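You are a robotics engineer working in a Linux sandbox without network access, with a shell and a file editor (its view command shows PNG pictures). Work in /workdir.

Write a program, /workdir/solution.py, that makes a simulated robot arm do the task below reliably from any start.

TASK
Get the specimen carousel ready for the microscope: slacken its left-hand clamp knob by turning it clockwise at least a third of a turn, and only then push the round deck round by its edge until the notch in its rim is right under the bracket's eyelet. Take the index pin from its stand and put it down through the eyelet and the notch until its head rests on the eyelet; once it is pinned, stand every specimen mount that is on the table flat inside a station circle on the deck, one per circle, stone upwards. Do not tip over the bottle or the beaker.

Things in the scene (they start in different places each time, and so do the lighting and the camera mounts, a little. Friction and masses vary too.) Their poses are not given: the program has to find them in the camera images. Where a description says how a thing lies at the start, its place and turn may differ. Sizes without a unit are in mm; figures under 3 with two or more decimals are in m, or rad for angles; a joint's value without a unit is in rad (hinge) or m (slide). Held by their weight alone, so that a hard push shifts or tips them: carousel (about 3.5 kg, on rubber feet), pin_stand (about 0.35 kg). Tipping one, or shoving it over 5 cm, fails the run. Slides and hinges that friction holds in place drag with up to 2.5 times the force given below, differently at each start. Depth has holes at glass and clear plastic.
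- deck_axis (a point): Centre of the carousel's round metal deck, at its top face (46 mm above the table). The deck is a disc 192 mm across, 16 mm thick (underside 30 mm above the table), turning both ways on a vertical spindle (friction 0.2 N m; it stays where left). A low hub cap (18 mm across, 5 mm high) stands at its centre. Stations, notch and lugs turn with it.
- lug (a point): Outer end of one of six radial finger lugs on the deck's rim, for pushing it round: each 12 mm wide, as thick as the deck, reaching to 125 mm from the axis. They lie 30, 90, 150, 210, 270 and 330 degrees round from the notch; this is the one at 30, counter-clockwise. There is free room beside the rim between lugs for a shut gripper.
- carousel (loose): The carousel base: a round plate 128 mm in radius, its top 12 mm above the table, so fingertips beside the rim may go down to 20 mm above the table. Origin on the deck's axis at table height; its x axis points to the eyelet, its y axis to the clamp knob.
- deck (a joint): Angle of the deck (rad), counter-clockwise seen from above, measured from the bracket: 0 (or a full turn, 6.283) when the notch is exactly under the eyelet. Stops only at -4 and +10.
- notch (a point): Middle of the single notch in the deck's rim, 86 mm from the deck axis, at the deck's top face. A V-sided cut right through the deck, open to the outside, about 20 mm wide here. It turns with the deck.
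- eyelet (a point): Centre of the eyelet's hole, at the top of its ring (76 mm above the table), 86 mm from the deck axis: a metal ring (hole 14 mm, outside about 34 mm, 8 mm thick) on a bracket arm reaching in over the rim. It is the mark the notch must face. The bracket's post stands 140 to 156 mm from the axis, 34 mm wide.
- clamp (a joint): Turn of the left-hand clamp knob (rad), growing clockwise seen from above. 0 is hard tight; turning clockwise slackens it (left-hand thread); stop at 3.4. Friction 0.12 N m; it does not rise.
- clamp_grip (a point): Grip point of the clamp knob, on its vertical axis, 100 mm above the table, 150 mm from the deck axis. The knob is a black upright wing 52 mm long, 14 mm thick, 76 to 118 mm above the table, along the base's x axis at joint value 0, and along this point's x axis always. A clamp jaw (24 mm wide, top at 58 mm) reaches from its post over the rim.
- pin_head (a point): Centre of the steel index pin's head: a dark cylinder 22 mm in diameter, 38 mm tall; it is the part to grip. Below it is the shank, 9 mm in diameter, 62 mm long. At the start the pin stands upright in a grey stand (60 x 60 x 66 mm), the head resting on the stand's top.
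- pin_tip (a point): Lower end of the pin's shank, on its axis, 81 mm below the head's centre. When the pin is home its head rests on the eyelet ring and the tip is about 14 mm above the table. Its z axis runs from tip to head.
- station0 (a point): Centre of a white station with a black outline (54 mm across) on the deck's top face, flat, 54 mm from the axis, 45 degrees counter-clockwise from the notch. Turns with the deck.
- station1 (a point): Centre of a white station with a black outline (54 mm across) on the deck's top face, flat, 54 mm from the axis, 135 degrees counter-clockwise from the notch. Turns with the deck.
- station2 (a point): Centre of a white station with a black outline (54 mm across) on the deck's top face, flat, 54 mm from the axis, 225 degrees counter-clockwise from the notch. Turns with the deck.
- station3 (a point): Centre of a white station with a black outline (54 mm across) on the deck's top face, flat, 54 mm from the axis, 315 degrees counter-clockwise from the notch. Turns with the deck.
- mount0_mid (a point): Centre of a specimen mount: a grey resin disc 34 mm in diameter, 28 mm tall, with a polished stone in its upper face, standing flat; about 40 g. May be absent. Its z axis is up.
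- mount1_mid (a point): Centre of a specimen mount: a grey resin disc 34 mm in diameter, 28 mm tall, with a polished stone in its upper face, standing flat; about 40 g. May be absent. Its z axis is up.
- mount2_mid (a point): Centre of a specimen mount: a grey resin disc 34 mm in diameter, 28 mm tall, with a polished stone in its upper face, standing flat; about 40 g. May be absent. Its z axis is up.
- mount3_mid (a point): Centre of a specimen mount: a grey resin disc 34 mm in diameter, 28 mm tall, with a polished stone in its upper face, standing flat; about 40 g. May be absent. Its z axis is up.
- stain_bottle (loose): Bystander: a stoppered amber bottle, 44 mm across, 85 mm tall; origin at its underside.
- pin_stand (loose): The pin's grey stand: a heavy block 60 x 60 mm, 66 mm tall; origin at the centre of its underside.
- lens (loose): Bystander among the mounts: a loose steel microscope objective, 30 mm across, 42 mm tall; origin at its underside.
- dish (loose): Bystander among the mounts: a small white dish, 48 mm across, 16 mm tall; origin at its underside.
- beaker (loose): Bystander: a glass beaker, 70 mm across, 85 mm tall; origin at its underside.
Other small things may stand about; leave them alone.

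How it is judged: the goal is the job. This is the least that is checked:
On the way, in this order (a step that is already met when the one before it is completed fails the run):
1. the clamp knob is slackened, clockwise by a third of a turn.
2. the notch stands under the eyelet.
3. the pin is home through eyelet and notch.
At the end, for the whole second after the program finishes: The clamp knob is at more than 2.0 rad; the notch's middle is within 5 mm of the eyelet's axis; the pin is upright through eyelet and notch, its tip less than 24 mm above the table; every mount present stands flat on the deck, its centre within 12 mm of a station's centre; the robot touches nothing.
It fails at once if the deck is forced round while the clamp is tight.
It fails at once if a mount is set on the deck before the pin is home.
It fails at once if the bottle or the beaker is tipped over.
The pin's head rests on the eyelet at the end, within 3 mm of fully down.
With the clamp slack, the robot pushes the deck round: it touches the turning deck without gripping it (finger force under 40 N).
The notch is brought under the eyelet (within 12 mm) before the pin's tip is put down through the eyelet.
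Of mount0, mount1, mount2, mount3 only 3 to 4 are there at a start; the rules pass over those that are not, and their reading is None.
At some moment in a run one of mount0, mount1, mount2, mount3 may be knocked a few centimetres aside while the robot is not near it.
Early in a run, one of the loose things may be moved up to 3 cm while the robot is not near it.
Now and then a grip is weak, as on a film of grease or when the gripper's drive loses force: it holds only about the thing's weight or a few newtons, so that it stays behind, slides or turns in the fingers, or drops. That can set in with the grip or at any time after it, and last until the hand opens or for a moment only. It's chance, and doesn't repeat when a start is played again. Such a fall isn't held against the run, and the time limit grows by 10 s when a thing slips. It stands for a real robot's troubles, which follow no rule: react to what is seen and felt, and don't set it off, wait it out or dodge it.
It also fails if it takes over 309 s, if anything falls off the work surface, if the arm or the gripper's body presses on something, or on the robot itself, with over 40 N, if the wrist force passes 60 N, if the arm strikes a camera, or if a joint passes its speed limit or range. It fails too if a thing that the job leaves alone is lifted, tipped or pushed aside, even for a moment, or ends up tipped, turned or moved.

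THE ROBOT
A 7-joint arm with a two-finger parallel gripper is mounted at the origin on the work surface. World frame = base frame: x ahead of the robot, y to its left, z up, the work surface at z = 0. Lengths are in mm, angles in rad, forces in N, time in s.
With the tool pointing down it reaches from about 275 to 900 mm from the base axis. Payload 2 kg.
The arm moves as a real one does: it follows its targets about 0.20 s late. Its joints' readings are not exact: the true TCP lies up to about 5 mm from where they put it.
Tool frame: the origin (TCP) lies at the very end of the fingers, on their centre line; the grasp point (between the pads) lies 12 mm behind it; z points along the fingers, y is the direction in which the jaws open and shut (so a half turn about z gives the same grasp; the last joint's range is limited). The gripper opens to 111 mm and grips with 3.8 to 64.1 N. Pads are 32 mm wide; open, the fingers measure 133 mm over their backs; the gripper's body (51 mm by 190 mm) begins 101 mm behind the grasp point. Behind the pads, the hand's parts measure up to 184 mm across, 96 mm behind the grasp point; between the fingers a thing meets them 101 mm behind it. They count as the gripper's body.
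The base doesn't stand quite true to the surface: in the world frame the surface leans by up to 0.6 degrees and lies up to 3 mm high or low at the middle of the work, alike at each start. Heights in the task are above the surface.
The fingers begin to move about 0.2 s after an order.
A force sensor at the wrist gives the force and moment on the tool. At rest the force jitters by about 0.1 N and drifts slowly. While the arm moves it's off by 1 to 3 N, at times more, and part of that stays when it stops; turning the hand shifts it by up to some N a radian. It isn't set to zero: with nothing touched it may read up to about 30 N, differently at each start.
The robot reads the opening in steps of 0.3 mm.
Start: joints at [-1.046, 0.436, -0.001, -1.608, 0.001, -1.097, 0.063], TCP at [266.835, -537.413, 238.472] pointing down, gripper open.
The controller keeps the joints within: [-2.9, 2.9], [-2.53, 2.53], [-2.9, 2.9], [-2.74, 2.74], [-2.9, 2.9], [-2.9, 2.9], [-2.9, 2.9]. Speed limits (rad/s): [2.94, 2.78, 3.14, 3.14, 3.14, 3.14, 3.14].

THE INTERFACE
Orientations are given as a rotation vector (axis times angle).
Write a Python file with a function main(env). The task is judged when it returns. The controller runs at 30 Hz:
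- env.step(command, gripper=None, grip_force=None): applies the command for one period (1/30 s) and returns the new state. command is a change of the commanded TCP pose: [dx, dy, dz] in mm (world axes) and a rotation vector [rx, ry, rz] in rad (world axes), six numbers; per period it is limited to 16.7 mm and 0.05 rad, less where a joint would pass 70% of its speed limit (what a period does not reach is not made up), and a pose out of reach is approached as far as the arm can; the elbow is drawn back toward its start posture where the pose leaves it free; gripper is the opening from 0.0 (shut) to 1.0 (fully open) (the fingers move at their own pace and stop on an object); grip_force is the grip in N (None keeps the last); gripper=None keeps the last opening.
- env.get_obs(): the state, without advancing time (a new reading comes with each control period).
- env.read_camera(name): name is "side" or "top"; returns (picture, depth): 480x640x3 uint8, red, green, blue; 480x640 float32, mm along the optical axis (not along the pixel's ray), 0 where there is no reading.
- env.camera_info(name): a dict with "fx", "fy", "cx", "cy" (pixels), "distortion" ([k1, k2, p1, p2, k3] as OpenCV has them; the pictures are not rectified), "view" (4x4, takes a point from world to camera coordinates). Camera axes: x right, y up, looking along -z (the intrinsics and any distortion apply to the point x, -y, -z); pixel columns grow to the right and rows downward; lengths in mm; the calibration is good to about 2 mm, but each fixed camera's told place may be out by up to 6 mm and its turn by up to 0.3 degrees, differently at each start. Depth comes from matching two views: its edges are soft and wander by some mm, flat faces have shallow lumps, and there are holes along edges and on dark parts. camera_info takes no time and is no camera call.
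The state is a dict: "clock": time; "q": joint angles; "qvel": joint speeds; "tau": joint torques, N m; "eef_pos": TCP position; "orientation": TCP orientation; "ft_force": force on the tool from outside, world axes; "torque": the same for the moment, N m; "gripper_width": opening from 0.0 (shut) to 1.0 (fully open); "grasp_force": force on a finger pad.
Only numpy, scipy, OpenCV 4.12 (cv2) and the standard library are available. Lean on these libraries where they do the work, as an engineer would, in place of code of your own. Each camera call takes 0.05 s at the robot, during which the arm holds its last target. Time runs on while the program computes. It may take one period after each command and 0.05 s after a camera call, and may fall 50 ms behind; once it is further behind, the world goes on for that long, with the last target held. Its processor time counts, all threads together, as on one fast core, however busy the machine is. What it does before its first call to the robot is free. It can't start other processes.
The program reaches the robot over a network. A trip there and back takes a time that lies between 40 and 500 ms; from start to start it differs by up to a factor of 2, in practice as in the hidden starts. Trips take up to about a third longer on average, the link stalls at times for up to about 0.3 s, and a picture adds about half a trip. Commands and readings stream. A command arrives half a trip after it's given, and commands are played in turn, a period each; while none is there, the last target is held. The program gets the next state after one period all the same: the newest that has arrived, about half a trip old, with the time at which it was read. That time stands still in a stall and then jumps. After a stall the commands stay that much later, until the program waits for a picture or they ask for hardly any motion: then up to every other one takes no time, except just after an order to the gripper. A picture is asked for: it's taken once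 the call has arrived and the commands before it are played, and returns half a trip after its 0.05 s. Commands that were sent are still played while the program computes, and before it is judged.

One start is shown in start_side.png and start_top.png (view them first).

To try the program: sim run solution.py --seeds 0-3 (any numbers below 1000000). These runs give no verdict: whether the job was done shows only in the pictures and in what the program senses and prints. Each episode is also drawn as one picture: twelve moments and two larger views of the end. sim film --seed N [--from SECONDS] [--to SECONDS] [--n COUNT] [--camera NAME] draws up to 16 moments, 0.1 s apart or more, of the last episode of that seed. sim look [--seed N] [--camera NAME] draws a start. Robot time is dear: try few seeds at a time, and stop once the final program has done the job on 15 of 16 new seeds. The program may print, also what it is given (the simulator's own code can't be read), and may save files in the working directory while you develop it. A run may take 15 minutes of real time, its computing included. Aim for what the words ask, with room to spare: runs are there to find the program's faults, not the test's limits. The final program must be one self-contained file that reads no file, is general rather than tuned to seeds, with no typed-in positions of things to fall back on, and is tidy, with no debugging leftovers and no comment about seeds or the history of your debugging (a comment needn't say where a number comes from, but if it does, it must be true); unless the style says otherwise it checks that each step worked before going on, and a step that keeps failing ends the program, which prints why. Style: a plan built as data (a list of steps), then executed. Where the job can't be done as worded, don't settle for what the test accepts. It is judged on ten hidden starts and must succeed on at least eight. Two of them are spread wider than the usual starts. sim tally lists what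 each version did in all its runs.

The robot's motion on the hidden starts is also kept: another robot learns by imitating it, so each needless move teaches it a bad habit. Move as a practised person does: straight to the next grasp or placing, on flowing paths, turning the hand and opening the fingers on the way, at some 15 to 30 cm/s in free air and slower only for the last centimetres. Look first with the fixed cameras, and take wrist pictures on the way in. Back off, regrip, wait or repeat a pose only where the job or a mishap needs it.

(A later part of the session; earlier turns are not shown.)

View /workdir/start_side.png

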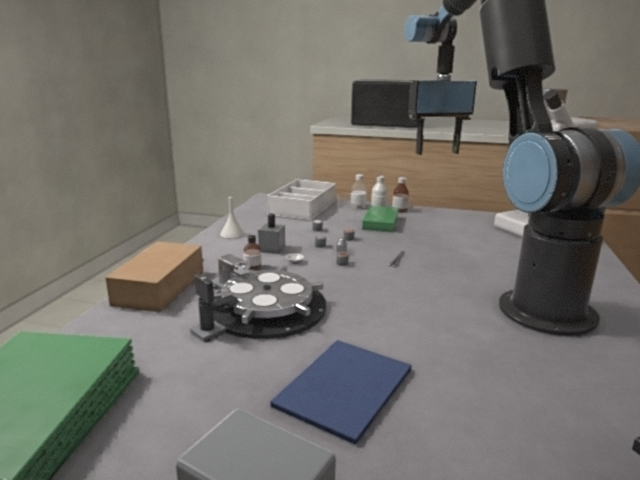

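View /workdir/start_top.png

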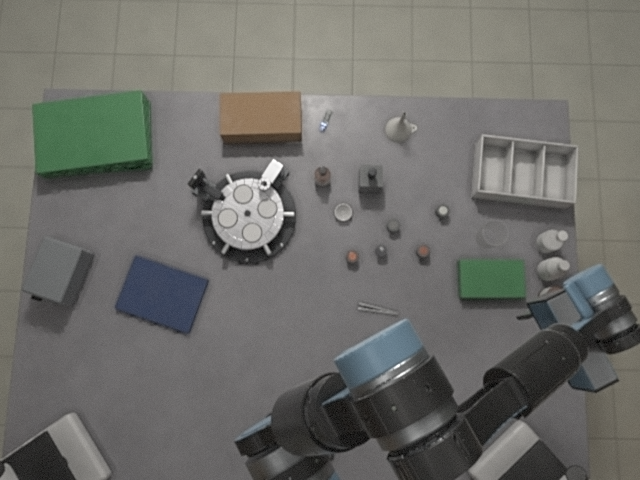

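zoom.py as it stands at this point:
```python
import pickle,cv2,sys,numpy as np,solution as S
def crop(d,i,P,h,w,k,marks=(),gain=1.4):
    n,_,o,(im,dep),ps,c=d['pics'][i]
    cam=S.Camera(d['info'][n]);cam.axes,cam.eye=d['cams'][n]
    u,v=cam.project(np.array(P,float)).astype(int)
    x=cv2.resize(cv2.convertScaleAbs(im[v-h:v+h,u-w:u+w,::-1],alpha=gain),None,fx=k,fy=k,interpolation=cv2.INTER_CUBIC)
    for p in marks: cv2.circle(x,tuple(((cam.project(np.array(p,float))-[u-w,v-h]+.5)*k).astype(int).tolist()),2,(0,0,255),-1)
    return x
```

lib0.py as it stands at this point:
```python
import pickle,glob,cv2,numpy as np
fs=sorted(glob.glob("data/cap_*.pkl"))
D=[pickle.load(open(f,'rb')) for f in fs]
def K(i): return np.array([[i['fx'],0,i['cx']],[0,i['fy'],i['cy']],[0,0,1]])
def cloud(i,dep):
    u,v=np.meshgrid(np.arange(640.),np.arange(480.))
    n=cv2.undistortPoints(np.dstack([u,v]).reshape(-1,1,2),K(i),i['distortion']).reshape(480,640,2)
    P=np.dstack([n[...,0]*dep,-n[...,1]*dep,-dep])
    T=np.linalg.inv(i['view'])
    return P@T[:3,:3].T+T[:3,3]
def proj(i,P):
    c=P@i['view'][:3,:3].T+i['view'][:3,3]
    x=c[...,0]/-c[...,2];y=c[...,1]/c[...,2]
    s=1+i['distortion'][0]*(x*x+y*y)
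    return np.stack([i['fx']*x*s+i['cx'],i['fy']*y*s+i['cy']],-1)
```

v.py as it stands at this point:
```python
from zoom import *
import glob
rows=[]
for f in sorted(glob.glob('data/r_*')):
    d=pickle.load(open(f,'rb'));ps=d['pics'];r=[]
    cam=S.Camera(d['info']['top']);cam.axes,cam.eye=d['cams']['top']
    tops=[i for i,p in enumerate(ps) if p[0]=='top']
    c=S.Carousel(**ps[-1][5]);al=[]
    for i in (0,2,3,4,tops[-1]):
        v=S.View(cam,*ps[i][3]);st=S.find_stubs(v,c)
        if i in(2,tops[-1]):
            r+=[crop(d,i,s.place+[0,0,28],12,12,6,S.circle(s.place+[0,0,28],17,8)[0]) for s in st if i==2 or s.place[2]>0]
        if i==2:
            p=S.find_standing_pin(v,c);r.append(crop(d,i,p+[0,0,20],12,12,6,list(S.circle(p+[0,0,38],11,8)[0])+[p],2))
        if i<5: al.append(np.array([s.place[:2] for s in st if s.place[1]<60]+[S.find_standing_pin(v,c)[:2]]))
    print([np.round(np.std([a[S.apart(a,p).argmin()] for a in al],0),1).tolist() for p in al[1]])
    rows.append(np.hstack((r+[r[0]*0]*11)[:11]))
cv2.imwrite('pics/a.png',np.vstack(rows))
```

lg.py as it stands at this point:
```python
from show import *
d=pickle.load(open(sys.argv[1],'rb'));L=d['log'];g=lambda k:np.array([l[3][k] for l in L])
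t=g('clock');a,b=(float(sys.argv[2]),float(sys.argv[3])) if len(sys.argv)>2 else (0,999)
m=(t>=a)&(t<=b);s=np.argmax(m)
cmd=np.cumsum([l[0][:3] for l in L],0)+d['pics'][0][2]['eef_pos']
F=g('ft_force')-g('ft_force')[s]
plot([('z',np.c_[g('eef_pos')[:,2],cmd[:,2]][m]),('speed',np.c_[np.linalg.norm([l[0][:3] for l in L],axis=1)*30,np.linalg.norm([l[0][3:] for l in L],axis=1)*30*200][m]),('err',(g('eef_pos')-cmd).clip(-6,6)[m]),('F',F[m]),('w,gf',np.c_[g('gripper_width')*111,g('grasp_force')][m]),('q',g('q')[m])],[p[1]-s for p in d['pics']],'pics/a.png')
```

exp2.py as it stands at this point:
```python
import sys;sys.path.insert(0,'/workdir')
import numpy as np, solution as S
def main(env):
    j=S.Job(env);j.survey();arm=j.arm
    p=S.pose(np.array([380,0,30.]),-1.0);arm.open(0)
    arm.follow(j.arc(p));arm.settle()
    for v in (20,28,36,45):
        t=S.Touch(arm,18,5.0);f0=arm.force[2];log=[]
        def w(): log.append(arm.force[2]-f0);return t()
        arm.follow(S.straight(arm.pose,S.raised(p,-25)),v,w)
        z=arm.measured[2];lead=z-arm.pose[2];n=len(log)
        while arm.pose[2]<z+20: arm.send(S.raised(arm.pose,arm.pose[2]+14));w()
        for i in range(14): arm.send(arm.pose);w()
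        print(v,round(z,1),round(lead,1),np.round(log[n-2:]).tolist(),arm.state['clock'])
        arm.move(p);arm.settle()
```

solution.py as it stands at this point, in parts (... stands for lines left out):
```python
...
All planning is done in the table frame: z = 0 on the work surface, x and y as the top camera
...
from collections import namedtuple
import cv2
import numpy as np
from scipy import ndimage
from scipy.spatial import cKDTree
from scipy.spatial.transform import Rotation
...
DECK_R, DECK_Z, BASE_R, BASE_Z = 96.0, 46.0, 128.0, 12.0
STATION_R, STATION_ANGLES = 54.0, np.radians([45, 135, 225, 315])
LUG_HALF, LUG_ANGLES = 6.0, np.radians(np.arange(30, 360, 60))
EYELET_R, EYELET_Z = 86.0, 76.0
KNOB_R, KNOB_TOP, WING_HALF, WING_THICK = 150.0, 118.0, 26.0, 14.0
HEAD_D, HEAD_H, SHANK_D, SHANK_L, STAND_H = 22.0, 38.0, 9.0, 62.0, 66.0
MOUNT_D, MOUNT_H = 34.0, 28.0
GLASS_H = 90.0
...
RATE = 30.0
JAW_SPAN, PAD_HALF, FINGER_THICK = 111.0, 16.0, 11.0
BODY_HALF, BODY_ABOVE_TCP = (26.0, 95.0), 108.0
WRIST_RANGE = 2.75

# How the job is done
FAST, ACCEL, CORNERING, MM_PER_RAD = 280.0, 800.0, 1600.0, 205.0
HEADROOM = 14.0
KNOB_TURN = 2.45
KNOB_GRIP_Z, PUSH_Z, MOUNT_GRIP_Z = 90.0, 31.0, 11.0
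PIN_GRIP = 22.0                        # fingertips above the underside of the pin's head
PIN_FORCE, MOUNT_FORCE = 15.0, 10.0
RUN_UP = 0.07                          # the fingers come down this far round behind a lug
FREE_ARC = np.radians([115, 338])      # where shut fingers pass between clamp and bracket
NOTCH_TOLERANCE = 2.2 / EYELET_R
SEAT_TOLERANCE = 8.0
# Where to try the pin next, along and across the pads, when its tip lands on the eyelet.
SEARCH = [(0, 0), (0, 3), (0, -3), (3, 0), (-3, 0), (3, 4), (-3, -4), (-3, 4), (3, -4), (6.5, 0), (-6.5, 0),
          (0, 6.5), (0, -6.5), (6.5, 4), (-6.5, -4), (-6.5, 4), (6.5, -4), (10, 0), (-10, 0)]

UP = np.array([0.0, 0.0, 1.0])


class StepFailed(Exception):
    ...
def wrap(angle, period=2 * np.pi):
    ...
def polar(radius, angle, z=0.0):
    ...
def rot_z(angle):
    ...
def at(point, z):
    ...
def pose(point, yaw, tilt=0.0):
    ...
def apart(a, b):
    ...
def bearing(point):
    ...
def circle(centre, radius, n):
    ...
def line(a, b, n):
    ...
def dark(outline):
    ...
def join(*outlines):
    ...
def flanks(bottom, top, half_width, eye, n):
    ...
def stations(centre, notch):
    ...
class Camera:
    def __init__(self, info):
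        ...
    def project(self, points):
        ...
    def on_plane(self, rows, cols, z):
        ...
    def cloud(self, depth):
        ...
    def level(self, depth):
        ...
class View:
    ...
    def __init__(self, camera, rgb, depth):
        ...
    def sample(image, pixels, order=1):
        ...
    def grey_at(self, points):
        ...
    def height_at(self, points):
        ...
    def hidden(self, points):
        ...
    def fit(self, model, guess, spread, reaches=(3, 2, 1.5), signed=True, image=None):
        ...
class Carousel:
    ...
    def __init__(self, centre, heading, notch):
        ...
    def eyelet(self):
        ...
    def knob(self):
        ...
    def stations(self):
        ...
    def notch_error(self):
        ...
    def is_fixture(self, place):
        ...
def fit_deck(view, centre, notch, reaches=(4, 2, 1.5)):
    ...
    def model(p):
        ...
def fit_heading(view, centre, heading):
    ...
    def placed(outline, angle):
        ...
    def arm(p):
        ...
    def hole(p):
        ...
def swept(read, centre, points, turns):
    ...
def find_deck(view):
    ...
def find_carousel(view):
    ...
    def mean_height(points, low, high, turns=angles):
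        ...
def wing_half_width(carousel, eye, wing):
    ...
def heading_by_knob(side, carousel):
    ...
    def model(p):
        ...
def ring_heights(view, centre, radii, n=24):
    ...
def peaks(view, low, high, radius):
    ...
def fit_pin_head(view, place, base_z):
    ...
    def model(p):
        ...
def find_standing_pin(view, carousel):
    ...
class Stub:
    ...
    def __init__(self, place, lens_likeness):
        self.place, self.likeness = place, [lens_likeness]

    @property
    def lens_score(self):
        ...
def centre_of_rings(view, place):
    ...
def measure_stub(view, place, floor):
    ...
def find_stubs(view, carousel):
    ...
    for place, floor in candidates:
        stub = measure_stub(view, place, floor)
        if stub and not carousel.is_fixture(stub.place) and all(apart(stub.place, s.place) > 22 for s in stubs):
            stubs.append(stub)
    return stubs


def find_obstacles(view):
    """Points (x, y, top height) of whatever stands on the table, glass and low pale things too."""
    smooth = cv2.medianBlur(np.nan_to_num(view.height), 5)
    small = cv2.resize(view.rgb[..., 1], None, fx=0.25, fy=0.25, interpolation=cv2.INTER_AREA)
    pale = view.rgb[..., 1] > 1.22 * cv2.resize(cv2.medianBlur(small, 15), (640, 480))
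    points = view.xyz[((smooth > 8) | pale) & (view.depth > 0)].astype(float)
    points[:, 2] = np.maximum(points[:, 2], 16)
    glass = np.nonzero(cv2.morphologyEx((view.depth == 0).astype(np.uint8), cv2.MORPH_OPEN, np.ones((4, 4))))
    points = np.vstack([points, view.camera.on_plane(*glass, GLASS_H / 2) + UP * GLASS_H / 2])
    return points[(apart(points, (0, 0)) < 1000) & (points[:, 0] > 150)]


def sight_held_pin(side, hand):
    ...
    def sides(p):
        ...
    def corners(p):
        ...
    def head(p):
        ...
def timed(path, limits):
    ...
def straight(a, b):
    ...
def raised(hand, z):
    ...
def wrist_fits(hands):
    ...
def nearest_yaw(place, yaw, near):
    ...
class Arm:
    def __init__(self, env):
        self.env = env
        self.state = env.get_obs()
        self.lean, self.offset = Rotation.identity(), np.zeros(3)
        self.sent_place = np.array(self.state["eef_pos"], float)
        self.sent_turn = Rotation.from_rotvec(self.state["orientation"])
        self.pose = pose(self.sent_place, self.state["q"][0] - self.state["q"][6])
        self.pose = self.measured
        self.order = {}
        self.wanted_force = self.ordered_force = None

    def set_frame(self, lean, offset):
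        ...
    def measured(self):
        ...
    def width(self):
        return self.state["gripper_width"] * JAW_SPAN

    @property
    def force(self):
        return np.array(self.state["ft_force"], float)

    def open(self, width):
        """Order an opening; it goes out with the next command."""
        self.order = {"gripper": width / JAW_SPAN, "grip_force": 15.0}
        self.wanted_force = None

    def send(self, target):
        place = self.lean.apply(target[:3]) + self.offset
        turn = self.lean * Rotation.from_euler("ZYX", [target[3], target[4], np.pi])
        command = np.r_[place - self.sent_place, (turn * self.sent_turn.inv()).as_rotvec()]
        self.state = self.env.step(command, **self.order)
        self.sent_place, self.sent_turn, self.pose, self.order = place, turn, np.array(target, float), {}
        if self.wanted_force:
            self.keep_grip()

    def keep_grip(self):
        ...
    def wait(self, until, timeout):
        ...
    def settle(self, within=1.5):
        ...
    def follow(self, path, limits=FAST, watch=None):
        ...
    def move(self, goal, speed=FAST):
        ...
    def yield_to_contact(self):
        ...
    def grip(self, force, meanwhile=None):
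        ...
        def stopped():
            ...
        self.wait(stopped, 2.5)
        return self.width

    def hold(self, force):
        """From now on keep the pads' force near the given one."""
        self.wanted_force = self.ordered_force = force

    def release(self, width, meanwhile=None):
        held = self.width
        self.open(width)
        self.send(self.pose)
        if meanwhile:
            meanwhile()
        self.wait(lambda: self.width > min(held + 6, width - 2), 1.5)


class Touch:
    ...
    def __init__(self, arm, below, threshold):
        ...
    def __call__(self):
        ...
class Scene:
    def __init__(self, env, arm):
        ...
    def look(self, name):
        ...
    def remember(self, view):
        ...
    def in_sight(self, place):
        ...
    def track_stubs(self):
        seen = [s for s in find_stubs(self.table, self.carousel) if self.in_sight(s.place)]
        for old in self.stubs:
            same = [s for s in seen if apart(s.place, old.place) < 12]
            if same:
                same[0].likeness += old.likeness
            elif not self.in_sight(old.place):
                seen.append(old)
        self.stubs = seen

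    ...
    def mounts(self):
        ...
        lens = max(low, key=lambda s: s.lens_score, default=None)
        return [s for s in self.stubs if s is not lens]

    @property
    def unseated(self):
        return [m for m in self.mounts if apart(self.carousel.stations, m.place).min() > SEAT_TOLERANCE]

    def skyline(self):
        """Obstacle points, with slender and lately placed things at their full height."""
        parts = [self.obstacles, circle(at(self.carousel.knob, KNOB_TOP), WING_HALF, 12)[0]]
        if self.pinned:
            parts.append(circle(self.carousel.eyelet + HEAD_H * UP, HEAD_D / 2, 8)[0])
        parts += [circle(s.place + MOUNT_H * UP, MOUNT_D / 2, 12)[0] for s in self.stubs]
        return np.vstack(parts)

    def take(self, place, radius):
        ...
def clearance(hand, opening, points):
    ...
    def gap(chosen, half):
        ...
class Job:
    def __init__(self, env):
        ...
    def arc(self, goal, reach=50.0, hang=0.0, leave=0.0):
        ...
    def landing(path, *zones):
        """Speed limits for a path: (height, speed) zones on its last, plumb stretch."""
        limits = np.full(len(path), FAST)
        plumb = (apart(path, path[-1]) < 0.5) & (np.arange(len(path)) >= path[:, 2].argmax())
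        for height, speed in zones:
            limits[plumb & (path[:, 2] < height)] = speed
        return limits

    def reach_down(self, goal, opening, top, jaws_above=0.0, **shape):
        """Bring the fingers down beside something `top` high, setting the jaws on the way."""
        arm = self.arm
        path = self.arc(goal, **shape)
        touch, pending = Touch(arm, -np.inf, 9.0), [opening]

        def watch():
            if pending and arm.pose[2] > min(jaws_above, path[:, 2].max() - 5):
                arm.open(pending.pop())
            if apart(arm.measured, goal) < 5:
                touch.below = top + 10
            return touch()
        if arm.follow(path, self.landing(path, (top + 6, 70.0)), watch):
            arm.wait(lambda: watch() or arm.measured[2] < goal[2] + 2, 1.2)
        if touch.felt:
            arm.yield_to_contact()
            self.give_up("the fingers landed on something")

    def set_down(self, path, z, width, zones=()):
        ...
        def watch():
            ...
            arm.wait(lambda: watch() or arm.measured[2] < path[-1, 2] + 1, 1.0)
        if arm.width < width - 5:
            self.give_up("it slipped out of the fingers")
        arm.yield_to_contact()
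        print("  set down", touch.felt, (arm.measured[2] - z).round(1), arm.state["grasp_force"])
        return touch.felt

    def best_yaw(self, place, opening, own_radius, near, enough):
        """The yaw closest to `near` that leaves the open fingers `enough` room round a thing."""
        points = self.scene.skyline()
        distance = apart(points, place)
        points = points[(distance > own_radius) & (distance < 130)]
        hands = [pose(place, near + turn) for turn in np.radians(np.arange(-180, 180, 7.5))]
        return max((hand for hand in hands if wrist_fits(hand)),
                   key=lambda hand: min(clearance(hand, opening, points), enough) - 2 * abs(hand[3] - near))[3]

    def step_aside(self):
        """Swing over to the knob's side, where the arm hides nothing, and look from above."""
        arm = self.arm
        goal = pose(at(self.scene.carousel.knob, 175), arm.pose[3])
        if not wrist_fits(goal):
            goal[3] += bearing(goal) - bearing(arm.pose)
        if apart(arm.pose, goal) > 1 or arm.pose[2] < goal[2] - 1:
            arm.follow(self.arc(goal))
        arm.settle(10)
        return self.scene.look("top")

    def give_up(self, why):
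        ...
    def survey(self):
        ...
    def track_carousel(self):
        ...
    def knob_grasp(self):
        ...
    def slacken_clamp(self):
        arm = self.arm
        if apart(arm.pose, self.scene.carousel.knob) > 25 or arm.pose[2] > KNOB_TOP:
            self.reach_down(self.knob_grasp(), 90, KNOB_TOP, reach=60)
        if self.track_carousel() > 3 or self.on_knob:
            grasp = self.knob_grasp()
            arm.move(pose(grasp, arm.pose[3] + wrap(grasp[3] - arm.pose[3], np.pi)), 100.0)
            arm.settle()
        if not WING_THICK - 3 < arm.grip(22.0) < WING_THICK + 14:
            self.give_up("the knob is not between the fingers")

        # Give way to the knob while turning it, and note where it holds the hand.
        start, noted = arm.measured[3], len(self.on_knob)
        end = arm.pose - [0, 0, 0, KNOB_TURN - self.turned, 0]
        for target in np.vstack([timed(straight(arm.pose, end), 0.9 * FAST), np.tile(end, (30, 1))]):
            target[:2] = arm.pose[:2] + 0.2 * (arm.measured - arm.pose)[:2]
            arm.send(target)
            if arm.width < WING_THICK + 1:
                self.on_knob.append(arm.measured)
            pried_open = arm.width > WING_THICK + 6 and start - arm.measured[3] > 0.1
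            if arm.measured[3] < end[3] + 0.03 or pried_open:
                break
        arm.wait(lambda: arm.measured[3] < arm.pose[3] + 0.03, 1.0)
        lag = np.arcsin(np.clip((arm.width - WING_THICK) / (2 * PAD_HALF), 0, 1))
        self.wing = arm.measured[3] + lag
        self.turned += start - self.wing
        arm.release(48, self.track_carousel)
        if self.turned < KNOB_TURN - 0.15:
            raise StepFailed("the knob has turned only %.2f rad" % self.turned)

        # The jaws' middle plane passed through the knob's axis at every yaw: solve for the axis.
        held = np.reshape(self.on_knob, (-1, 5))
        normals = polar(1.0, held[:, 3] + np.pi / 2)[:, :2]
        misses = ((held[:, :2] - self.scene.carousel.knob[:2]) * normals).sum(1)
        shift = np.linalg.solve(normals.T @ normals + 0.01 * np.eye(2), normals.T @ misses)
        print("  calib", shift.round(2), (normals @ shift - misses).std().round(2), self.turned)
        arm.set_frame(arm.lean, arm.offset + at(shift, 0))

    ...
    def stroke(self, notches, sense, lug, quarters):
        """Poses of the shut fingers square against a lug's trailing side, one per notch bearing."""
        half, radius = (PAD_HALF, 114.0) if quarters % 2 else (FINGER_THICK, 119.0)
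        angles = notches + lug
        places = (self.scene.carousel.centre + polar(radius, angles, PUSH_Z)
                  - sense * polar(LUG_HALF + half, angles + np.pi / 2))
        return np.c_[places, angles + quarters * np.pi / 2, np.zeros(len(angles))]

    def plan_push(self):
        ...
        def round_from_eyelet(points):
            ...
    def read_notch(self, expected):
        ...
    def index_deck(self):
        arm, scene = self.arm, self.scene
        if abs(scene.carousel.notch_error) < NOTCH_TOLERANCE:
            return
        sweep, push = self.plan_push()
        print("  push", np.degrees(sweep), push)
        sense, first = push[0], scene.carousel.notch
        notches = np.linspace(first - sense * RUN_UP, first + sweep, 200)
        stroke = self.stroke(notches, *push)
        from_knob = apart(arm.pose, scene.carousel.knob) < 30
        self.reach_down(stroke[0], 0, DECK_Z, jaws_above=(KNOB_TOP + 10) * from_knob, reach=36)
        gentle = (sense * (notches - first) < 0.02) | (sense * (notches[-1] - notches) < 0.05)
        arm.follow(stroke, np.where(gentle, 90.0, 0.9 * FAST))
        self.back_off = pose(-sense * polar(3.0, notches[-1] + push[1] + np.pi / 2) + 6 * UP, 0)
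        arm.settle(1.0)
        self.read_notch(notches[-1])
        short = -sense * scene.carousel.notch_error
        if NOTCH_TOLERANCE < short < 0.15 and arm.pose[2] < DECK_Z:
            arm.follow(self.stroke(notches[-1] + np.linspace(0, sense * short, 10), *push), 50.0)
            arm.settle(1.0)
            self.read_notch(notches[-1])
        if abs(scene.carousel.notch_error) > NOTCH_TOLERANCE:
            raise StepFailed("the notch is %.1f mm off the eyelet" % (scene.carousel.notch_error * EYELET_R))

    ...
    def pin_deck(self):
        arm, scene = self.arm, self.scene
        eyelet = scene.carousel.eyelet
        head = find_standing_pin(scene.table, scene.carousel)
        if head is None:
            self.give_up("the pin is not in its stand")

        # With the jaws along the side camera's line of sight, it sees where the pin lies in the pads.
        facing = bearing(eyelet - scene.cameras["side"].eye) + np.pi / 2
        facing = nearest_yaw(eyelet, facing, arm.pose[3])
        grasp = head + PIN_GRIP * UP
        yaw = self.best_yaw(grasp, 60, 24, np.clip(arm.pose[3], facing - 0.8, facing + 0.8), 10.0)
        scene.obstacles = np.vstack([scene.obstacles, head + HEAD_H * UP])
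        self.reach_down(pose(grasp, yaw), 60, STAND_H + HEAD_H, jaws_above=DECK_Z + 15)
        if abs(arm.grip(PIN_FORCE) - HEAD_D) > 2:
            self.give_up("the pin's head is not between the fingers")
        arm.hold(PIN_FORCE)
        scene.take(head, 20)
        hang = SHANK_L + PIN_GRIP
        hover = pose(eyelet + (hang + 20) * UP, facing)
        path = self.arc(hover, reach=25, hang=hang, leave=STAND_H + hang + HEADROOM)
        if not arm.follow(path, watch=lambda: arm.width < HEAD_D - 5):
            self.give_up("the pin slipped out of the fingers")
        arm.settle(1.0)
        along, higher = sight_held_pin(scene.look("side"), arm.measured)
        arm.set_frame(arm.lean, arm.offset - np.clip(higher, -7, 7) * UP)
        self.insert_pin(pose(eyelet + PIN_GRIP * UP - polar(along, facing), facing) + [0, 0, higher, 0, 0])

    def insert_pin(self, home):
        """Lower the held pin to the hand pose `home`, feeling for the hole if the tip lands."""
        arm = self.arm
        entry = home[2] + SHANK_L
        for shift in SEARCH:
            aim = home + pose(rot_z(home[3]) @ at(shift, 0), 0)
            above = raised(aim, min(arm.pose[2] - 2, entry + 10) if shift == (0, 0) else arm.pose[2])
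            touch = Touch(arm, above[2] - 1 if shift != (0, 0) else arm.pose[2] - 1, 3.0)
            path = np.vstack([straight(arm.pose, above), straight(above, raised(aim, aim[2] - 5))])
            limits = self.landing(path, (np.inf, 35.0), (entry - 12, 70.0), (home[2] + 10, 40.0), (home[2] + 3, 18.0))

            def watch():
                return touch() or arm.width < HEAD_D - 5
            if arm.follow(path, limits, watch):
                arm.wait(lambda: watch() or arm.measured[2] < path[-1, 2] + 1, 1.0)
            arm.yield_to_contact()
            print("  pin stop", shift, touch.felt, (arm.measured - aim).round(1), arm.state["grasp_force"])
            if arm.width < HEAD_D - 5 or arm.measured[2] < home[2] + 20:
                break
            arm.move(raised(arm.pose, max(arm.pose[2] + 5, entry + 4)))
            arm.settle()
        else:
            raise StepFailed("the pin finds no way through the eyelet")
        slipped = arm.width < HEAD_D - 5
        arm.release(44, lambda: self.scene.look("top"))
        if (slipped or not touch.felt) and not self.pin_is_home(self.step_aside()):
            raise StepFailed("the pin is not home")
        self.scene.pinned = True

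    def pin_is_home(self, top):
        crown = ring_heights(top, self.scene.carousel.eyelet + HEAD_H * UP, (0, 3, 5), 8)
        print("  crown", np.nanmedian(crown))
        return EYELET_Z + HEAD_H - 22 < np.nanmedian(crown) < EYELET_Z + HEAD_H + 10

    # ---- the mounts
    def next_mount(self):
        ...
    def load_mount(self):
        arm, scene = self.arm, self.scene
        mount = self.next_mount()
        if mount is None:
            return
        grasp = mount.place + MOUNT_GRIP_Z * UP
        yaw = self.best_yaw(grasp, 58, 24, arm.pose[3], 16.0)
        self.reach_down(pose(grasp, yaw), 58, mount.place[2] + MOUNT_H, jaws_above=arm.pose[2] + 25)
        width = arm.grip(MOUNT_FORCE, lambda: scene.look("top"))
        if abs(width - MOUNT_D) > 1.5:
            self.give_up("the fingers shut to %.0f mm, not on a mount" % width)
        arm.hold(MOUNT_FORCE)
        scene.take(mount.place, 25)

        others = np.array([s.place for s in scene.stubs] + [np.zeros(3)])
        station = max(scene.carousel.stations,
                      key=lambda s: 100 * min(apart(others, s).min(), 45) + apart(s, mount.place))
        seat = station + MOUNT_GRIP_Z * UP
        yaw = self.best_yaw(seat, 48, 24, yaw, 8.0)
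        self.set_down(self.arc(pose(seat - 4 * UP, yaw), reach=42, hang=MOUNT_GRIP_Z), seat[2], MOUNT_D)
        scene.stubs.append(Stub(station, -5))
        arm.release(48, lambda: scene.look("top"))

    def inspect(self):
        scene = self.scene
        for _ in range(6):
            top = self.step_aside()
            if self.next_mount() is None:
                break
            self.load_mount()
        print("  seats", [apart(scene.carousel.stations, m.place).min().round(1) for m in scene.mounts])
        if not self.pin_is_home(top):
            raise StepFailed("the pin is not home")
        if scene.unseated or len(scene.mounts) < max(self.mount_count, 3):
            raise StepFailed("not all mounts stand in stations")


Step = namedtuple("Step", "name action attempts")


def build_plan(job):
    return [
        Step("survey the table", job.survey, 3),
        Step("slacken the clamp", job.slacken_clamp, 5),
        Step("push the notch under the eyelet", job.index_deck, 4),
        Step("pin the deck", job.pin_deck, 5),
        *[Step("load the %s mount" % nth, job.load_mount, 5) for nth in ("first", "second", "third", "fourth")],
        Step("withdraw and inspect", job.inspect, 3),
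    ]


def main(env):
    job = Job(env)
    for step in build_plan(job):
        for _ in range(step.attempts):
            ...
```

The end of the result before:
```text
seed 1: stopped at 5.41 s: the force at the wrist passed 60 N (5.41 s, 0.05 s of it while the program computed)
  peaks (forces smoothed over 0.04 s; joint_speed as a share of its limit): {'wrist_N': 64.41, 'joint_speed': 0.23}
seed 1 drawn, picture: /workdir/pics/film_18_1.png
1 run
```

```bash
cd /workdir; sed -i 's/(20,28,36,45)/(7,11,15)/; s/380,0,30./380,0,14./; s/S.Touch(arm,18,5.0)/S.Touch(arm,18,3.0)/' exp2.py; sim run exp2.py --seeds 1
```

```text
seed 1: stopped at 8.65 s: the force at the wrist passed 60 N (8.65 s, 0.12 s of it while the program computed)
  peaks (forces smoothed over 0.04 s; joint_speed as a share of its limit): {'wrist_N': 62.33, 'joint_speed': 0.23}
  printed:
    7 3.0 2.8 [0.0, 16.0, 34.0, 31.0, 31.0, 39.0, 47.0, 53.0, 15.0, -2.0, -2.0, -1.0, 0.0, 1.0, 1.0, 0.0, 1.0, 1.0] 6.3833
seed 1 drawn, picture: /workdir/pics/film_19_1.png
1 run
```

```bash
cd /workdir; cat > v.py <<'E'
from zoom import *
import glob
from lib0 import D
np.set_printoptions(precision=0,suppress=True,linewidth=220)
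def stat(side,place):
    eye=side.camera.eye
    toward=S.at(eye-place,0);toward/=np.linalg.norm(toward);left=np.cross(toward,S.UP)
    pts=np.array([place+17*toward+u*left+z*S.UP for u in(-6,0,6) for z in (16,20,24)])
    dep=side.sample(side.depth,side.camera.project(pts),0)
    e=dep-(pts-eye)@side.camera.axes[:,2]
    return np.median(e[dep>0]) if (dep>0).sum()>3 else np.nan
class Env:
    def __init__(s,d): s.d=d
    def get_obs(s): return s.d['obs']
    def camera_info(s,n): return s.d[n+'_info']
    def read_camera(s,n): return s.d[n][0]
for d in D:
    j=S.Job(Env(d));j.survey();j.scene.look('top');vs=[S.View(j.scene.cameras['side'],*x) for x in d['side']]
    for m in j.scene.mounts:
        b=S.bearing(vs[0].camera.eye-m.place)
        print(m.place[:2],np.array([stat(v,m.place) for v in vs]),np.array([stat(vs[0],m.place+S.polar(r,b+a)) for r in (30,50) for a in np.arange(8)*np.pi/4]))
for f in sorted(glob.glob('data/r_2157*')):
    d=pickle.load(open(f,'rb'));ps=d['pics'];cams={}
    for n in d['info']: cams[n]=S.Camera(d['info'][n]);cams[n].axes,cams[n].eye=d['cams'][n]
    v=S.View(cams['side'],*ps[14][3]);c=S.Carousel(**ps[-1][5]);v0=S.View(cams['side'],*ps[5][3])
    for m in S.find_stubs(S.View(cams['top'],*ps[13][3]),c): print(m.place,stat(v,m.place),stat(v0,m.place))
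E
python3 v.py; python3 lg.py data/r_216596100.pkl 34 41
```

View /workdir/pics/a.png

```text
[ 605. -348.] [-68. -68. -56. -70.] [ -49.   53.   62.   42. -119. -132. -123. -100.  -41.   57.   64.   65.   nan -152. -126.  -96.]
[ 500. -235.] [2. 2. 0. 2.] [ 28.  31.  48.  39. -15.  51.  50.  43.  35.  42.  56.  60.   2.  53.  49.  40.]
[ 426. -285.] [4. 1. 2. 1.] [ 30.  40.  44.  20. -21.  41.  64.  53.  28.  48.  53.  50. -23.  58.  66.  55.]
[ 401. -194.] [2. 3. 1. 3.] [ 32.  46.  48.  39. -24.  45.  52.  43.  42.  48.  46.  51. -20.  55.  45.  48.]
[ 636. -281.] [3. 1. 0. 4.] [ 32.  50.  59.  45. -18.  15.  47.  35.  50.  58.  66.  58.  -1.  65.  48.  50.]
[ 535. -121.] [ 0. -2. -1. -0.] [ 31.  47.  54.  40. -25.  41.  52.  46.  52.  59.  45.  57. -17.  43.  47.  62.]
[ 460. -121.] [1. 1. 2. 2.] [29. 51. 56. 59. -0. 23. 51. 44. 49. 54. 58. 59. 44. 56. 51. 55.]
[ 400. -264.] [ 5.  2. -1.  2.] [ 29.  56.  65.  59. -15.  38.  62.  55.  46.  65.  57.  59.   9.  72.  73.  71.]
[ 565. -153.] [4. 6. 4. 4.] [ 35.  38.  59.  23. -23.  16.  49.  43.  52.  47.  53.  61. -19.  64.  62.  49.]
[ 522. -390.] [ 5.  1. -2.  1.] [  30.   46.   51.   42.  -19.  -73.  -73.  -30.   47.   19.   -6.   54.  -25. -108.  -82.  -42.]
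[505. -69.] [-0.  1.  2.  2.] [ 30.  39.  42.  19. -20.  47.  55.  48.  49.  44.  42.  50.  26.  52.  54.  54.]
[ 472. -303.] [6. 2. 4. 0.] [ 35.  49.  54.  25. -13.  55.  65.  58.  48.  52.  61.  39.   0.  54.  51.  51.]
[637.  -6.] [-3. -3.  1. -1.] [  -3.  -44.   39.   50.  -18.    3. -131. -124.  -57.  -70.   39.   46.    7.   41. -136. -104.]
[ 545. -168.] [ 2.  1.  1. -1.] [ 35.  45.  45.  41. -26.  36.  47.  48.  48.  39.  46.  55. -30.  58.  59.  52.]
[496. -49.] [5. 3. 4. 5.] [ 12.  43.  52.  43. -21.  25.  39.  -9. -37.  52.  53.  37.   4.  47.  27. -66.]
[ 473. -124.] [1. 3. 5. 2.] [ 36.  41.  45.  31. -22.  28.  47.  33.  49.  53.  52.  44. -10.  46.  49. -15.]
[641. -43.] [2. 1. 5. 2.] [ 33.  41.  51.  45. -17.  23.  37.  40.  44.  42.  50.  51.   1.  44.  43.  35.]
[ 611. -312.] [9. 5. 8. 5.] [ 39.  62.  73.  61. -18.  49.  58.  53.  54.  78.  68.  69.  -3.  67.  44.  55.]
[ 475. -279.] [ 3. -7. -6.  2.] [-13.  58.  55.  57.  -1.  24.  54.  46.  -2.  56.  46.  52.   8.  60.  69.  57.]
[ 460. -215.] [3. 9. 3. 3.] [ 35.  50.  56.  56. -16.  38.  57.  46.  50.  63.  52.  51.  -3.  51.  53.  50.]
[ 546. -202.] [5. 2. 3. 1.] [ 36.  51.  59.  56. -15.  10.  52.  41.  48.  59.  51.  55.  40.  49.  43.  63.]
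[ 465. -200.] [2. 6. 1. 2.] [ 33.  51.  60.  56. -17.  35.  56.  18.  48.  55.  42.  65.  -6.  59.  61.  45.]
[ 465. -285.] [-3.  5.  4.  4.] [ 26.  52.  60.  51. -16.  26.  57.  31.  39.  55.  57.  60.  17.  55.  60.  46.]
[454. -23.] [-1. -0. -1.  2.] [ 30.  37.  44.  42. -21.  41.  48.  38.  40.  42.  49.  48.  30.  52.  28.  21.]
[ 431. -243.] [-2.  1.  1. -5.] [ 32. -10.  39.   7. -10.  55.  53.  45.  46. -12.  44.  46.  73.  60.  61.  55.]
[ 422. -409.] [1. 5. 5. 2.] [ 32.  55.  60.  43. -20.  29.  47.  39.  46.  64.  75.  59. -20.  57.  62.  60.]
[ 398. -179.] [ 1.  1.  3. -0.] [ 33.  44.  49.  30. -10.  47.  55.  43.  48.  55.  55.  47. -14.  40.  59.  49.]
[602.  -3.] [ -8.  -5.  -3. -10.] [-51.  -0.  52.  55. -10.  20.  54.  40. -58. -34.  45.  54.  32.  44.  51.  48.]
[535. -42.] [-3. -4. -2. -2.] [ 29.  44.  48.  40. -14.  41.  48.  39.  48.  43.  51.  49.  64.  57.  50.  51.]
[ 470. -249.] [-2. -4. -5. -4.] [ 29.  45.  54.  38. -22.  31.  47.  44.  40.  53.  56.  58.  12.  37. -26.   6.]
[ 444. -145.] [-1. -1. -2. -1.] [ 29.  46.  58.  42. -15.  36.  51.  41.  48.  60.  54.  57.  45.  49.  62.  57.]
[ 367. -368.    0.] 1.6524552333141855 1.0068024556453565
[597. 230.  46.] -2.932253589797938 45.12869944407578
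[578. 308.  46.] 0.6818018861011979 44.83578802418242
[524. 209.  46.] 0.8007522467869421 32.738109803794714
[506. 284.  46.] -0.9200025213960998 34.412802306400636
[ 516. -405.    0.] -4.3192387852868706 -2.768027859237691
[559. 244.  46.] -0.3137223428775542 33.648435860247446
[525. 175.  46.] 0.32717263459710466 46.59971093292961
[491. 277.  46.] 0.12880666705245858 40.75925894343834
[389. 218.  46.] -0.9960548373356914 141.74721335017875
```

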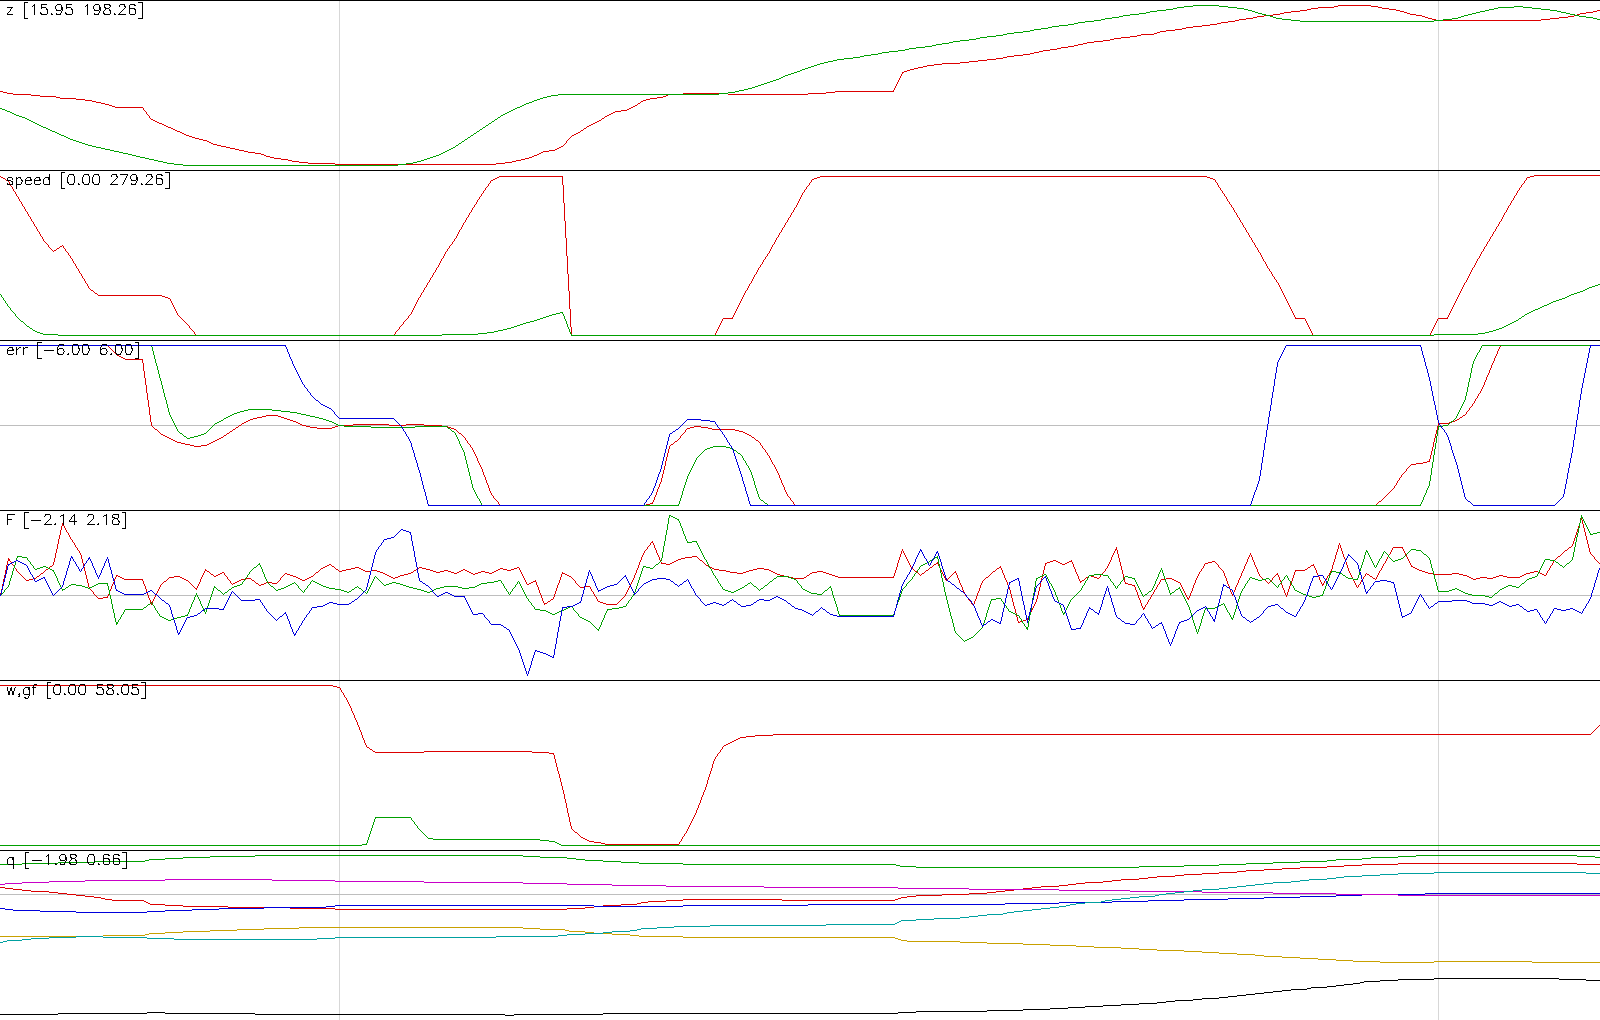

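```bash
cd /workdir; python3 - <<'E'
s=open('solution.py').read()
def cut(a,b,new=''):
    global s
    i=s.index(a);j=s.index(b,i);s=s[:i]+new+s[j:]
def rep(a,b):
    global s
    assert a in s,a
    s=s.replace(a,b)
cut("        if self.wanted_force:\n","    def wait(","\n")
rep("        self.wanted_force = self.ordered_force = None\n","")
rep("        self.wanted_force = None\n","")
cut("    def hold(","    def release(")
rep("        arm.hold(PIN_FORCE)\n","");rep("        arm.hold(MOUNT_FORCE)\n","")
rep("(PAD_HALF, 114.0) if quarters % 2 else (FINGER_THICK, 119.0)","(PAD_HALF, 116.0) if quarters % 2 else (FINGER_THICK, 121.0)")
rep("2.2 / EYELET_R","2.6 / EYELET_R");rep("90.0, 31.0, 11.0","90.0, 31.0, 12.0")
rep('''        self.place, self.likeness = place, [lens_likeness]
''','''        self.place, self.likeness = place, [lens_likeness]
        self.doubted = False       # whether the side camera has once failed to find it
''')
rep('''                same[0].likeness += old.likeness
''','''                same[0].likeness += old.likeness
                same[0].doubted = old.doubted
''')
rep('''def find_obstacles(''','''def has_gone(side, place):
    """Whether the side camera sees past where a mount should stand."""
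    eye = side.camera.eye
    toward = polar(1.0, bearing(eye - place))
    wall = np.array([place + MOUNT_D / 2 * toward + across * np.cross(toward, UP) + z * UP
                     for across in (-6, 0, 6) for z in (17, 21, 25)])
    depth = side.sample(side.depth, side.camera.project(wall), 0)
    beyond = (depth - (wall - eye) @ side.camera.axes[:, 2])[depth > 0]
    return len(beyond) > 3 and np.median(beyond) > 18


def find_obstacles(''')
rep('''    def skyline(self):''','''    def knocked(self, mounts):
        """Glance from the side whether any of these mounts has left its place."""
        side = self.look("side")
        gone = [m for m in mounts if not m.doubted and has_gone(side, m.place)]
        for mount in gone:
            mount.doubted = True
        return bool(gone)

    def mounts_near(self, place):
        return [m for m in self.mounts if apart(m.place, place) < KNOCK_RANGE]

    def skyline(self):''')
rep("SEAT_TOLERANCE = 8.0\n","SEAT_TOLERANCE = 8.0\nKNOCK_RANGE = 130.0                    # a mount this near may be knocked under the fingers\n")
cut("    def reach_down(","    def best_yaw(",'''    def reach_over(self, goal, opening, jaws_above=0.0, speed=100.0, **shape):
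        """Take the empty hand to a pose, setting the jaws once it has risen clear."""
        arm = self.arm
        path = self.arc(goal, **shape)
        pending = [opening]

        def set_jaws():
            if pending and arm.pose[2] > min(jaws_above, path[:, 2].max() - 5):
                arm.open(pending.pop())
        arm.follow(path, self.landing(path, (goal[2] + 20, speed)), set_jaws)

    def lower(self, path, z, width, *zones):
        """Carry a load `width` wide along a path that ends a little below `z`, where it should touch.

        Returns whether a touch was felt; in a weak grip the load just slides up the fingers.
        """
        arm = self.arm
        touch = Touch(arm, -np.inf, 3.5)

        def watch():
            if apart(arm.measured, path[-1]) < 2.5:
                touch.below = z + (SHANK_L + 14 if width == HEAD_D else 18)
            return touch() or not arm.holds(width)
        if arm.follow(path, self.landing(path, *zones, (z + 14, 55.0), (z + 3, 20.0)), watch):
            arm.wait(lambda: watch() or arm.measured[2] < path[-1, 2] + 1, 1.0)
        if arm.holds(width):
            arm.yield_to_contact()
        print("  lower", touch.felt, (arm.measured[2] - z).round(1), round(arm.state["grasp_force"], 1))
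        return touch.felt

    def carry(self, goal, width, **shape):
        if not self.arm.follow(self.arc(goal, **shape), watch=lambda: not self.arm.holds(width)):
            self.give_up("it slipped out of the fingers")

''')
rep('''    def open(self, width):''','''    def holds(self, width):
        return self.width > width - 7

    def open(self, width):''')
rep('''            self.reach_down(self.knob_grasp(), 90, KNOB_TOP, reach=60)
''','''            self.reach_over(self.knob_grasp(), 92, reach=60)
''')
rep('''            arm.move(pose(grasp, arm.pose[3] + wrap(grasp[3] - arm.pose[3], np.pi)), 100.0)
            arm.settle()
''','''            arm.move(pose(grasp, arm.pose[3] + wrap(grasp[3] - arm.pose[3], np.pi)), 100.0)
        arm.settle(3)
''')
rep('''        self.reach_down(stroke[0], 0, DECK_Z, jaws_above=(KNOB_TOP + 10) * from_knob, reach=36)
''','''        self.reach_over(stroke[0], 0, jaws_above=(KNOB_TOP + 10) * from_knob, reach=36)
''')
cut("        yaw = self.best_yaw(grasp, 60, 24","        if abs(arm.grip(PIN",'''        yaw = self.best_yaw(grasp, 80, 24, np.clip(arm.pose[3], facing - 0.8, facing + 0.8), 10.0)
        scene.obstacles = np.vstack([scene.obstacles, head + HEAD_H * UP])
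        self.reach_over(pose(grasp, yaw), 80, jaws_above=DECK_Z + 15, reach=56)
        arm.settle(8)
''')
cut("        path = self.arc(hover","        arm.settle(1.0)",'''        self.carry(hover, HEAD_D, reach=25, hang=hang, leave=STAND_H + hang + HEADROOM)
''')
cut("            above = raised(aim","    def pin_is_home",'''            above = raised(aim, min(arm.pose[2], entry + 12))
            path = np.vstack([straight(arm.pose, above), straight(above, raised(aim, aim[2] - 5))])
            felt = self.lower(path, home[2], HEAD_D, (np.inf, 40.0), (entry - 12, 80.0))
            print("  pin stop", shift, (arm.measured - aim).round(1))
            if not arm.holds(HEAD_D) or arm.measured[2] < home[2] + 20:
                break
            arm.move(raised(arm.pose, max(arm.pose[2] + 5, entry + 5)))
            arm.settle()
        else:
            raise StepFailed("the pin finds no way through the eyelet")
        seated = felt and arm.holds(HEAD_D)
        arm.release(44, lambda: self.scene.look("top"))
        self.scene.pinned = True
        if not seated and not self.pin_is_home(self.step_aside()):
            self.scene.pinned = False
            raise StepFailed("the pin is not home")

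''')
cut("        grasp = mount.place + MOUNT_GRIP_Z","    def inspect",'''        grasp = mount.place + MOUNT_GRIP_Z * UP
        hand = pose(grasp, self.best_yaw(grasp, 58, 24, arm.pose[3], 16.0))
        self.reach_over(raised(hand, hand[2] + 42), 58, jaws_above=arm.pose[2] + 25, speed=FAST)
        if scene.knocked(scene.mounts_near(grasp)):
            self.give_up("a mount has moved")
        path = straight(arm.pose, hand)
        arm.follow(path, self.landing(path, (hand[2] + 18, 100.0)))
        arm.settle(8)
        width = arm.grip(MOUNT_FORCE, lambda: scene.look("top"))
        if abs(width - MOUNT_D) > 1.5:
            self.give_up("the fingers shut to %.0f mm, not on a mount" % width)
        scene.take(mount.place, 25)
        self.seat_mount(mount.place)

    def free_seat(self, origin):
        """Hand pose for the best station with room for the held mount and the fingers, or None."""
        scene, options = self.scene, []
        points = scene.skyline()
        others = np.array([s.place for s in scene.stubs] + [np.zeros(3)])
        for station in scene.carousel.stations:
            if apart(others, station).min() > MOUNT_D + 8:
                seat = station + MOUNT_GRIP_Z * UP
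                hand = pose(seat, self.best_yaw(seat, 48, 24, self.arm.pose[3], 8.0))
                if clearance(hand, 48, points[apart(points, seat) > 24]) > 2:
                    # Far stations are filled first, so that loads need not pass over full ones.
                    distance = apart(station, origin)
                    options.append((-distance if origin[2] == 0 else distance, len(options), hand))
        return min(options)[2] if options else None

    def seat_mount(self, origin):
        arm, scene = self.arm, self.scene
        hand = self.free_seat(origin)
        if hand is None:
            self.give_up("no station has room")
        while True:
            self.carry(raised(hand, hand[2] + MOUNT_H + HEADROOM), MOUNT_D, reach=42, hang=MOUNT_GRIP_Z)
            near = scene.mounts_near(hand)
            if not (near and scene.knocked(near)):
                break
            self.step_aside(MOUNT_GRIP_Z)
            hand = self.free_seat(origin)
            if hand is None:
                hand = pose(origin + MOUNT_GRIP_Z * UP, self.best_yaw(origin, 48, 24, arm.pose[3], 8.0))
        self.lower(straight(arm.pose, raised(hand, hand[2] - 4)), hand[2], MOUNT_D, (np.inf, 110.0))
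        if not arm.holds(MOUNT_D):
            self.give_up("it slipped out of the fingers")
        scene.stubs.append(Stub(hand[:3] - MOUNT_GRIP_Z * UP, -5))
        arm.release(48, lambda: scene.look("top"))

''')
rep("def step_aside(self):","def step_aside(self, hang=0.0):");rep("arm.follow(self.arc(goal))","arm.follow(self.arc(goal, hang=hang))")
open('solution.py','w').write(s)
E
cat > mkdrop.py <<'E'
import sys
# test harness: opens the jaws for a moment during chosen carries
name,spec=sys.argv[1],sys.argv[2]
d=open('dev.py').read()
d=d.replace("    np.set_print","""    SPEC=%s
    carry=S.Job.carry;count={22.0:0,34.0:0}
    def carry2(self,goal,width,**k):
        n=count[width];count[width]+=1
        if (width,n) in SPEC:
            start=self.arm.pose.copy();step=r.step;st={'n':0}
            def step2(c,gripper=None,grip_force=None):
                if st['n']==0 and S.apart(self.arm.pose,start)>SPEC[(width,n)]*S.apart(goal,start): st['n']=1;gripper=(width+10)/111
                elif 0<st['n']<6: st['n']+=1
                elif st['n']==6: st['n']=7;gripper=0.;r.step=step
                return step(c,gripper,grip_force)
            r.step=step2
        return carry(self,goal,width,**k)
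    S.Job.carry=carry2
    np.set_print"""%spec)
open(name,'w').write(d)
E
python3 mkdrop.py drop1.py '{(34.0,0):.15,(34.0,1):.35,(34.0,2):.25,(34.0,3):.5,(34.0,4):.2}'; python3 mkdrop.py drop2.py '{(22.0,0):.25}'
sim run drop1.py --seeds 6 | grep -v "^ *[~^]"; sim run drop2.py --seeds 7-8 | grep -v "^ *[~^]"
```

```text
seed 6: ran (62.33 s, 0.78 s of it while the program computed)
  peaks (forces smoothed over 0.04 s; joint_speed as a share of its limit): {'wrist_N': 32.81, 'joint_speed': 0.47}
  printed:
      0.5 s  survey the table: done
      calib [ 4.26 -0.84] 0.07 2.4236158154979632
      9.6 s  slacken the clamp: done
      push 60.22667109363875 (1, np.float64(3.6651914291880923), np.int64(-5))
      notch top -0.24 0.6160714285714286 [ 0.11 -0.05  0.  ]
     13.4 s  push the notch under the eyelet: done
      finger 0.6 half 14.0 higher -3.3 q 1.00
      head -0.3 half 11.0 q 0.50
      lower True 62.1 15.2
      pin stop (0, 0) [ 2.8  0.1 62.1  0.   0. ]
      lower True 59.0 15.2
      pin stop (0, 3) [ 2.8  1.  59.   0.   0. ]
      lower True 16.8 15.0
      pin stop (0, -3) [ 3.7  1.  16.8  0.   0. ]
     25.7 s  pin the deck: done
      stubs [([602.0, -3.0, 0.0], -3.1), ([533.0, -42.0, 0.0], -2.2), ([511.0, -201.0, 0.0], 3.3), ([477.0, -193.0, 0.0], -7.0), ([444.0, -144.0, 0.0], -5.4)]
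     32.0 s  load the first mount: it slipped out of the fingers
      stubs [([659.0, -100.0, 0.0], -2.2), ([533.0, -42.0, 0.0], -2.2), ([511.0, -201.0, 0.0], 3.1), ([477.0, -193.0, 0.0], -6.9), ([444.0, -144.0, 0.0], -5.5)]
     38.9 s  load the first mount: it slipped out of the fingers
      stubs [([659.0, -102.0, 0.0], -2.2), ([535.0, -7.0, 0.0], -4.1), ([511.0, -201.0, 0.0], 3.0), ([477.0, -193.0, 0.0], -6.6), ([444.0, -144.0, 0.0], -5.5)]
     46.8 s  load the first mount: it slipped out of the fingers
      stubs [([659.0, -100.0, 0.0], -1.2), ([516.0, 14.0, 0.0], -3.1), ([511.0, -201.0, 0.0], 3.0), ([477.0, -193.0, 0.0], -6.5), ([444.0, -144.0, 0.0], -5.6)]
     53.9 s  load the first mount: it slipped out of the fingers
      stubs [([659.0, -101.0, 0.0], -1.6), ([511.0, -201.0, 0.0], 3.1), ([477.0, -193.0, 0.0], -6.5), ([444.0, -144.0, 0.0], -5.6), ([574.0, 138.0, 46.0], -3.1)]
     60.8 s  load the first mount: it slipped out of the fingers
    Stopped: could not load the first mount.
    data/r_216936705.pkl
seed 6 drawn, picture: /workdir/pics/film_20_6.png
1 run
seed 7: ran (25.88 s, 0.53 s of it while the program computed)
  peaks (forces smoothed over 0.04 s; joint_speed as a share of its limit): {'wrist_N': 6.28, 'joint_speed': 0.49}
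  printed:
      0.4 s  survey the table: done
      calib [0.19 1.65] 0.06 2.4225941259562007
      9.0 s  slacken the clamp: done
      push -131.10511757073434 (-1, np.float64(2.6179938779914944), np.int64(-3))
      notch top 0.8 0.7053571428571429 [-0.12 -0.13  0.  ]
     14.7 s  push the notch under the eyelet: done
     21.9 s  pin the deck: it slipped out of the fingers
     22.6 s  pin the deck: the pin is not in its stand
     23.2 s  pin the deck: the pin is not in its stand
     23.8 s  pin the deck: the pin is not in its stand
     24.5 s  pin the deck: the pin is not in its stand
    Stopped: could not pin the deck.
    data/r_216978740.pkl
seed 8: ran (48.11 s, 0.56 s of it while the program computed)
  peaks (forces smoothed over 0.04 s; joint_speed as a share of its limit): {'wrist_N': 17.4, 'joint_speed': 0.48}
  printed:
      0.6 s  survey the table: done
      calib [2.92 5.17] 0.1 2.422691273314424
      9.1 s  slacken the clamp: done
      push 89.31920003653234 (1, np.float64(4.71238898038469), np.int64(-7))
      notch top -0.38 0.4107142857142857 [0.28 0.04 0.  ]
     14.1 s  push the notch under the eyelet: done
     22.6 s  pin the deck: it slipped out of the fingers
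     34.0 s  pin the deck: the pin's head is not between the fingers
     34.8 s  pin the deck: the pin is not in its stand
     45.8 s  pin the deck: the pin's head is not between the fingers
     46.6 s  pin the deck: the pin is not in its stand
    Stopped: could not pin the deck.
    data/r_217012486.pkl
seed 7 drawn, picture: /workdir/pics/film_22_7.png
seed 8 drawn, picture: /workdir/pics/film_22_8.png
2 run
```

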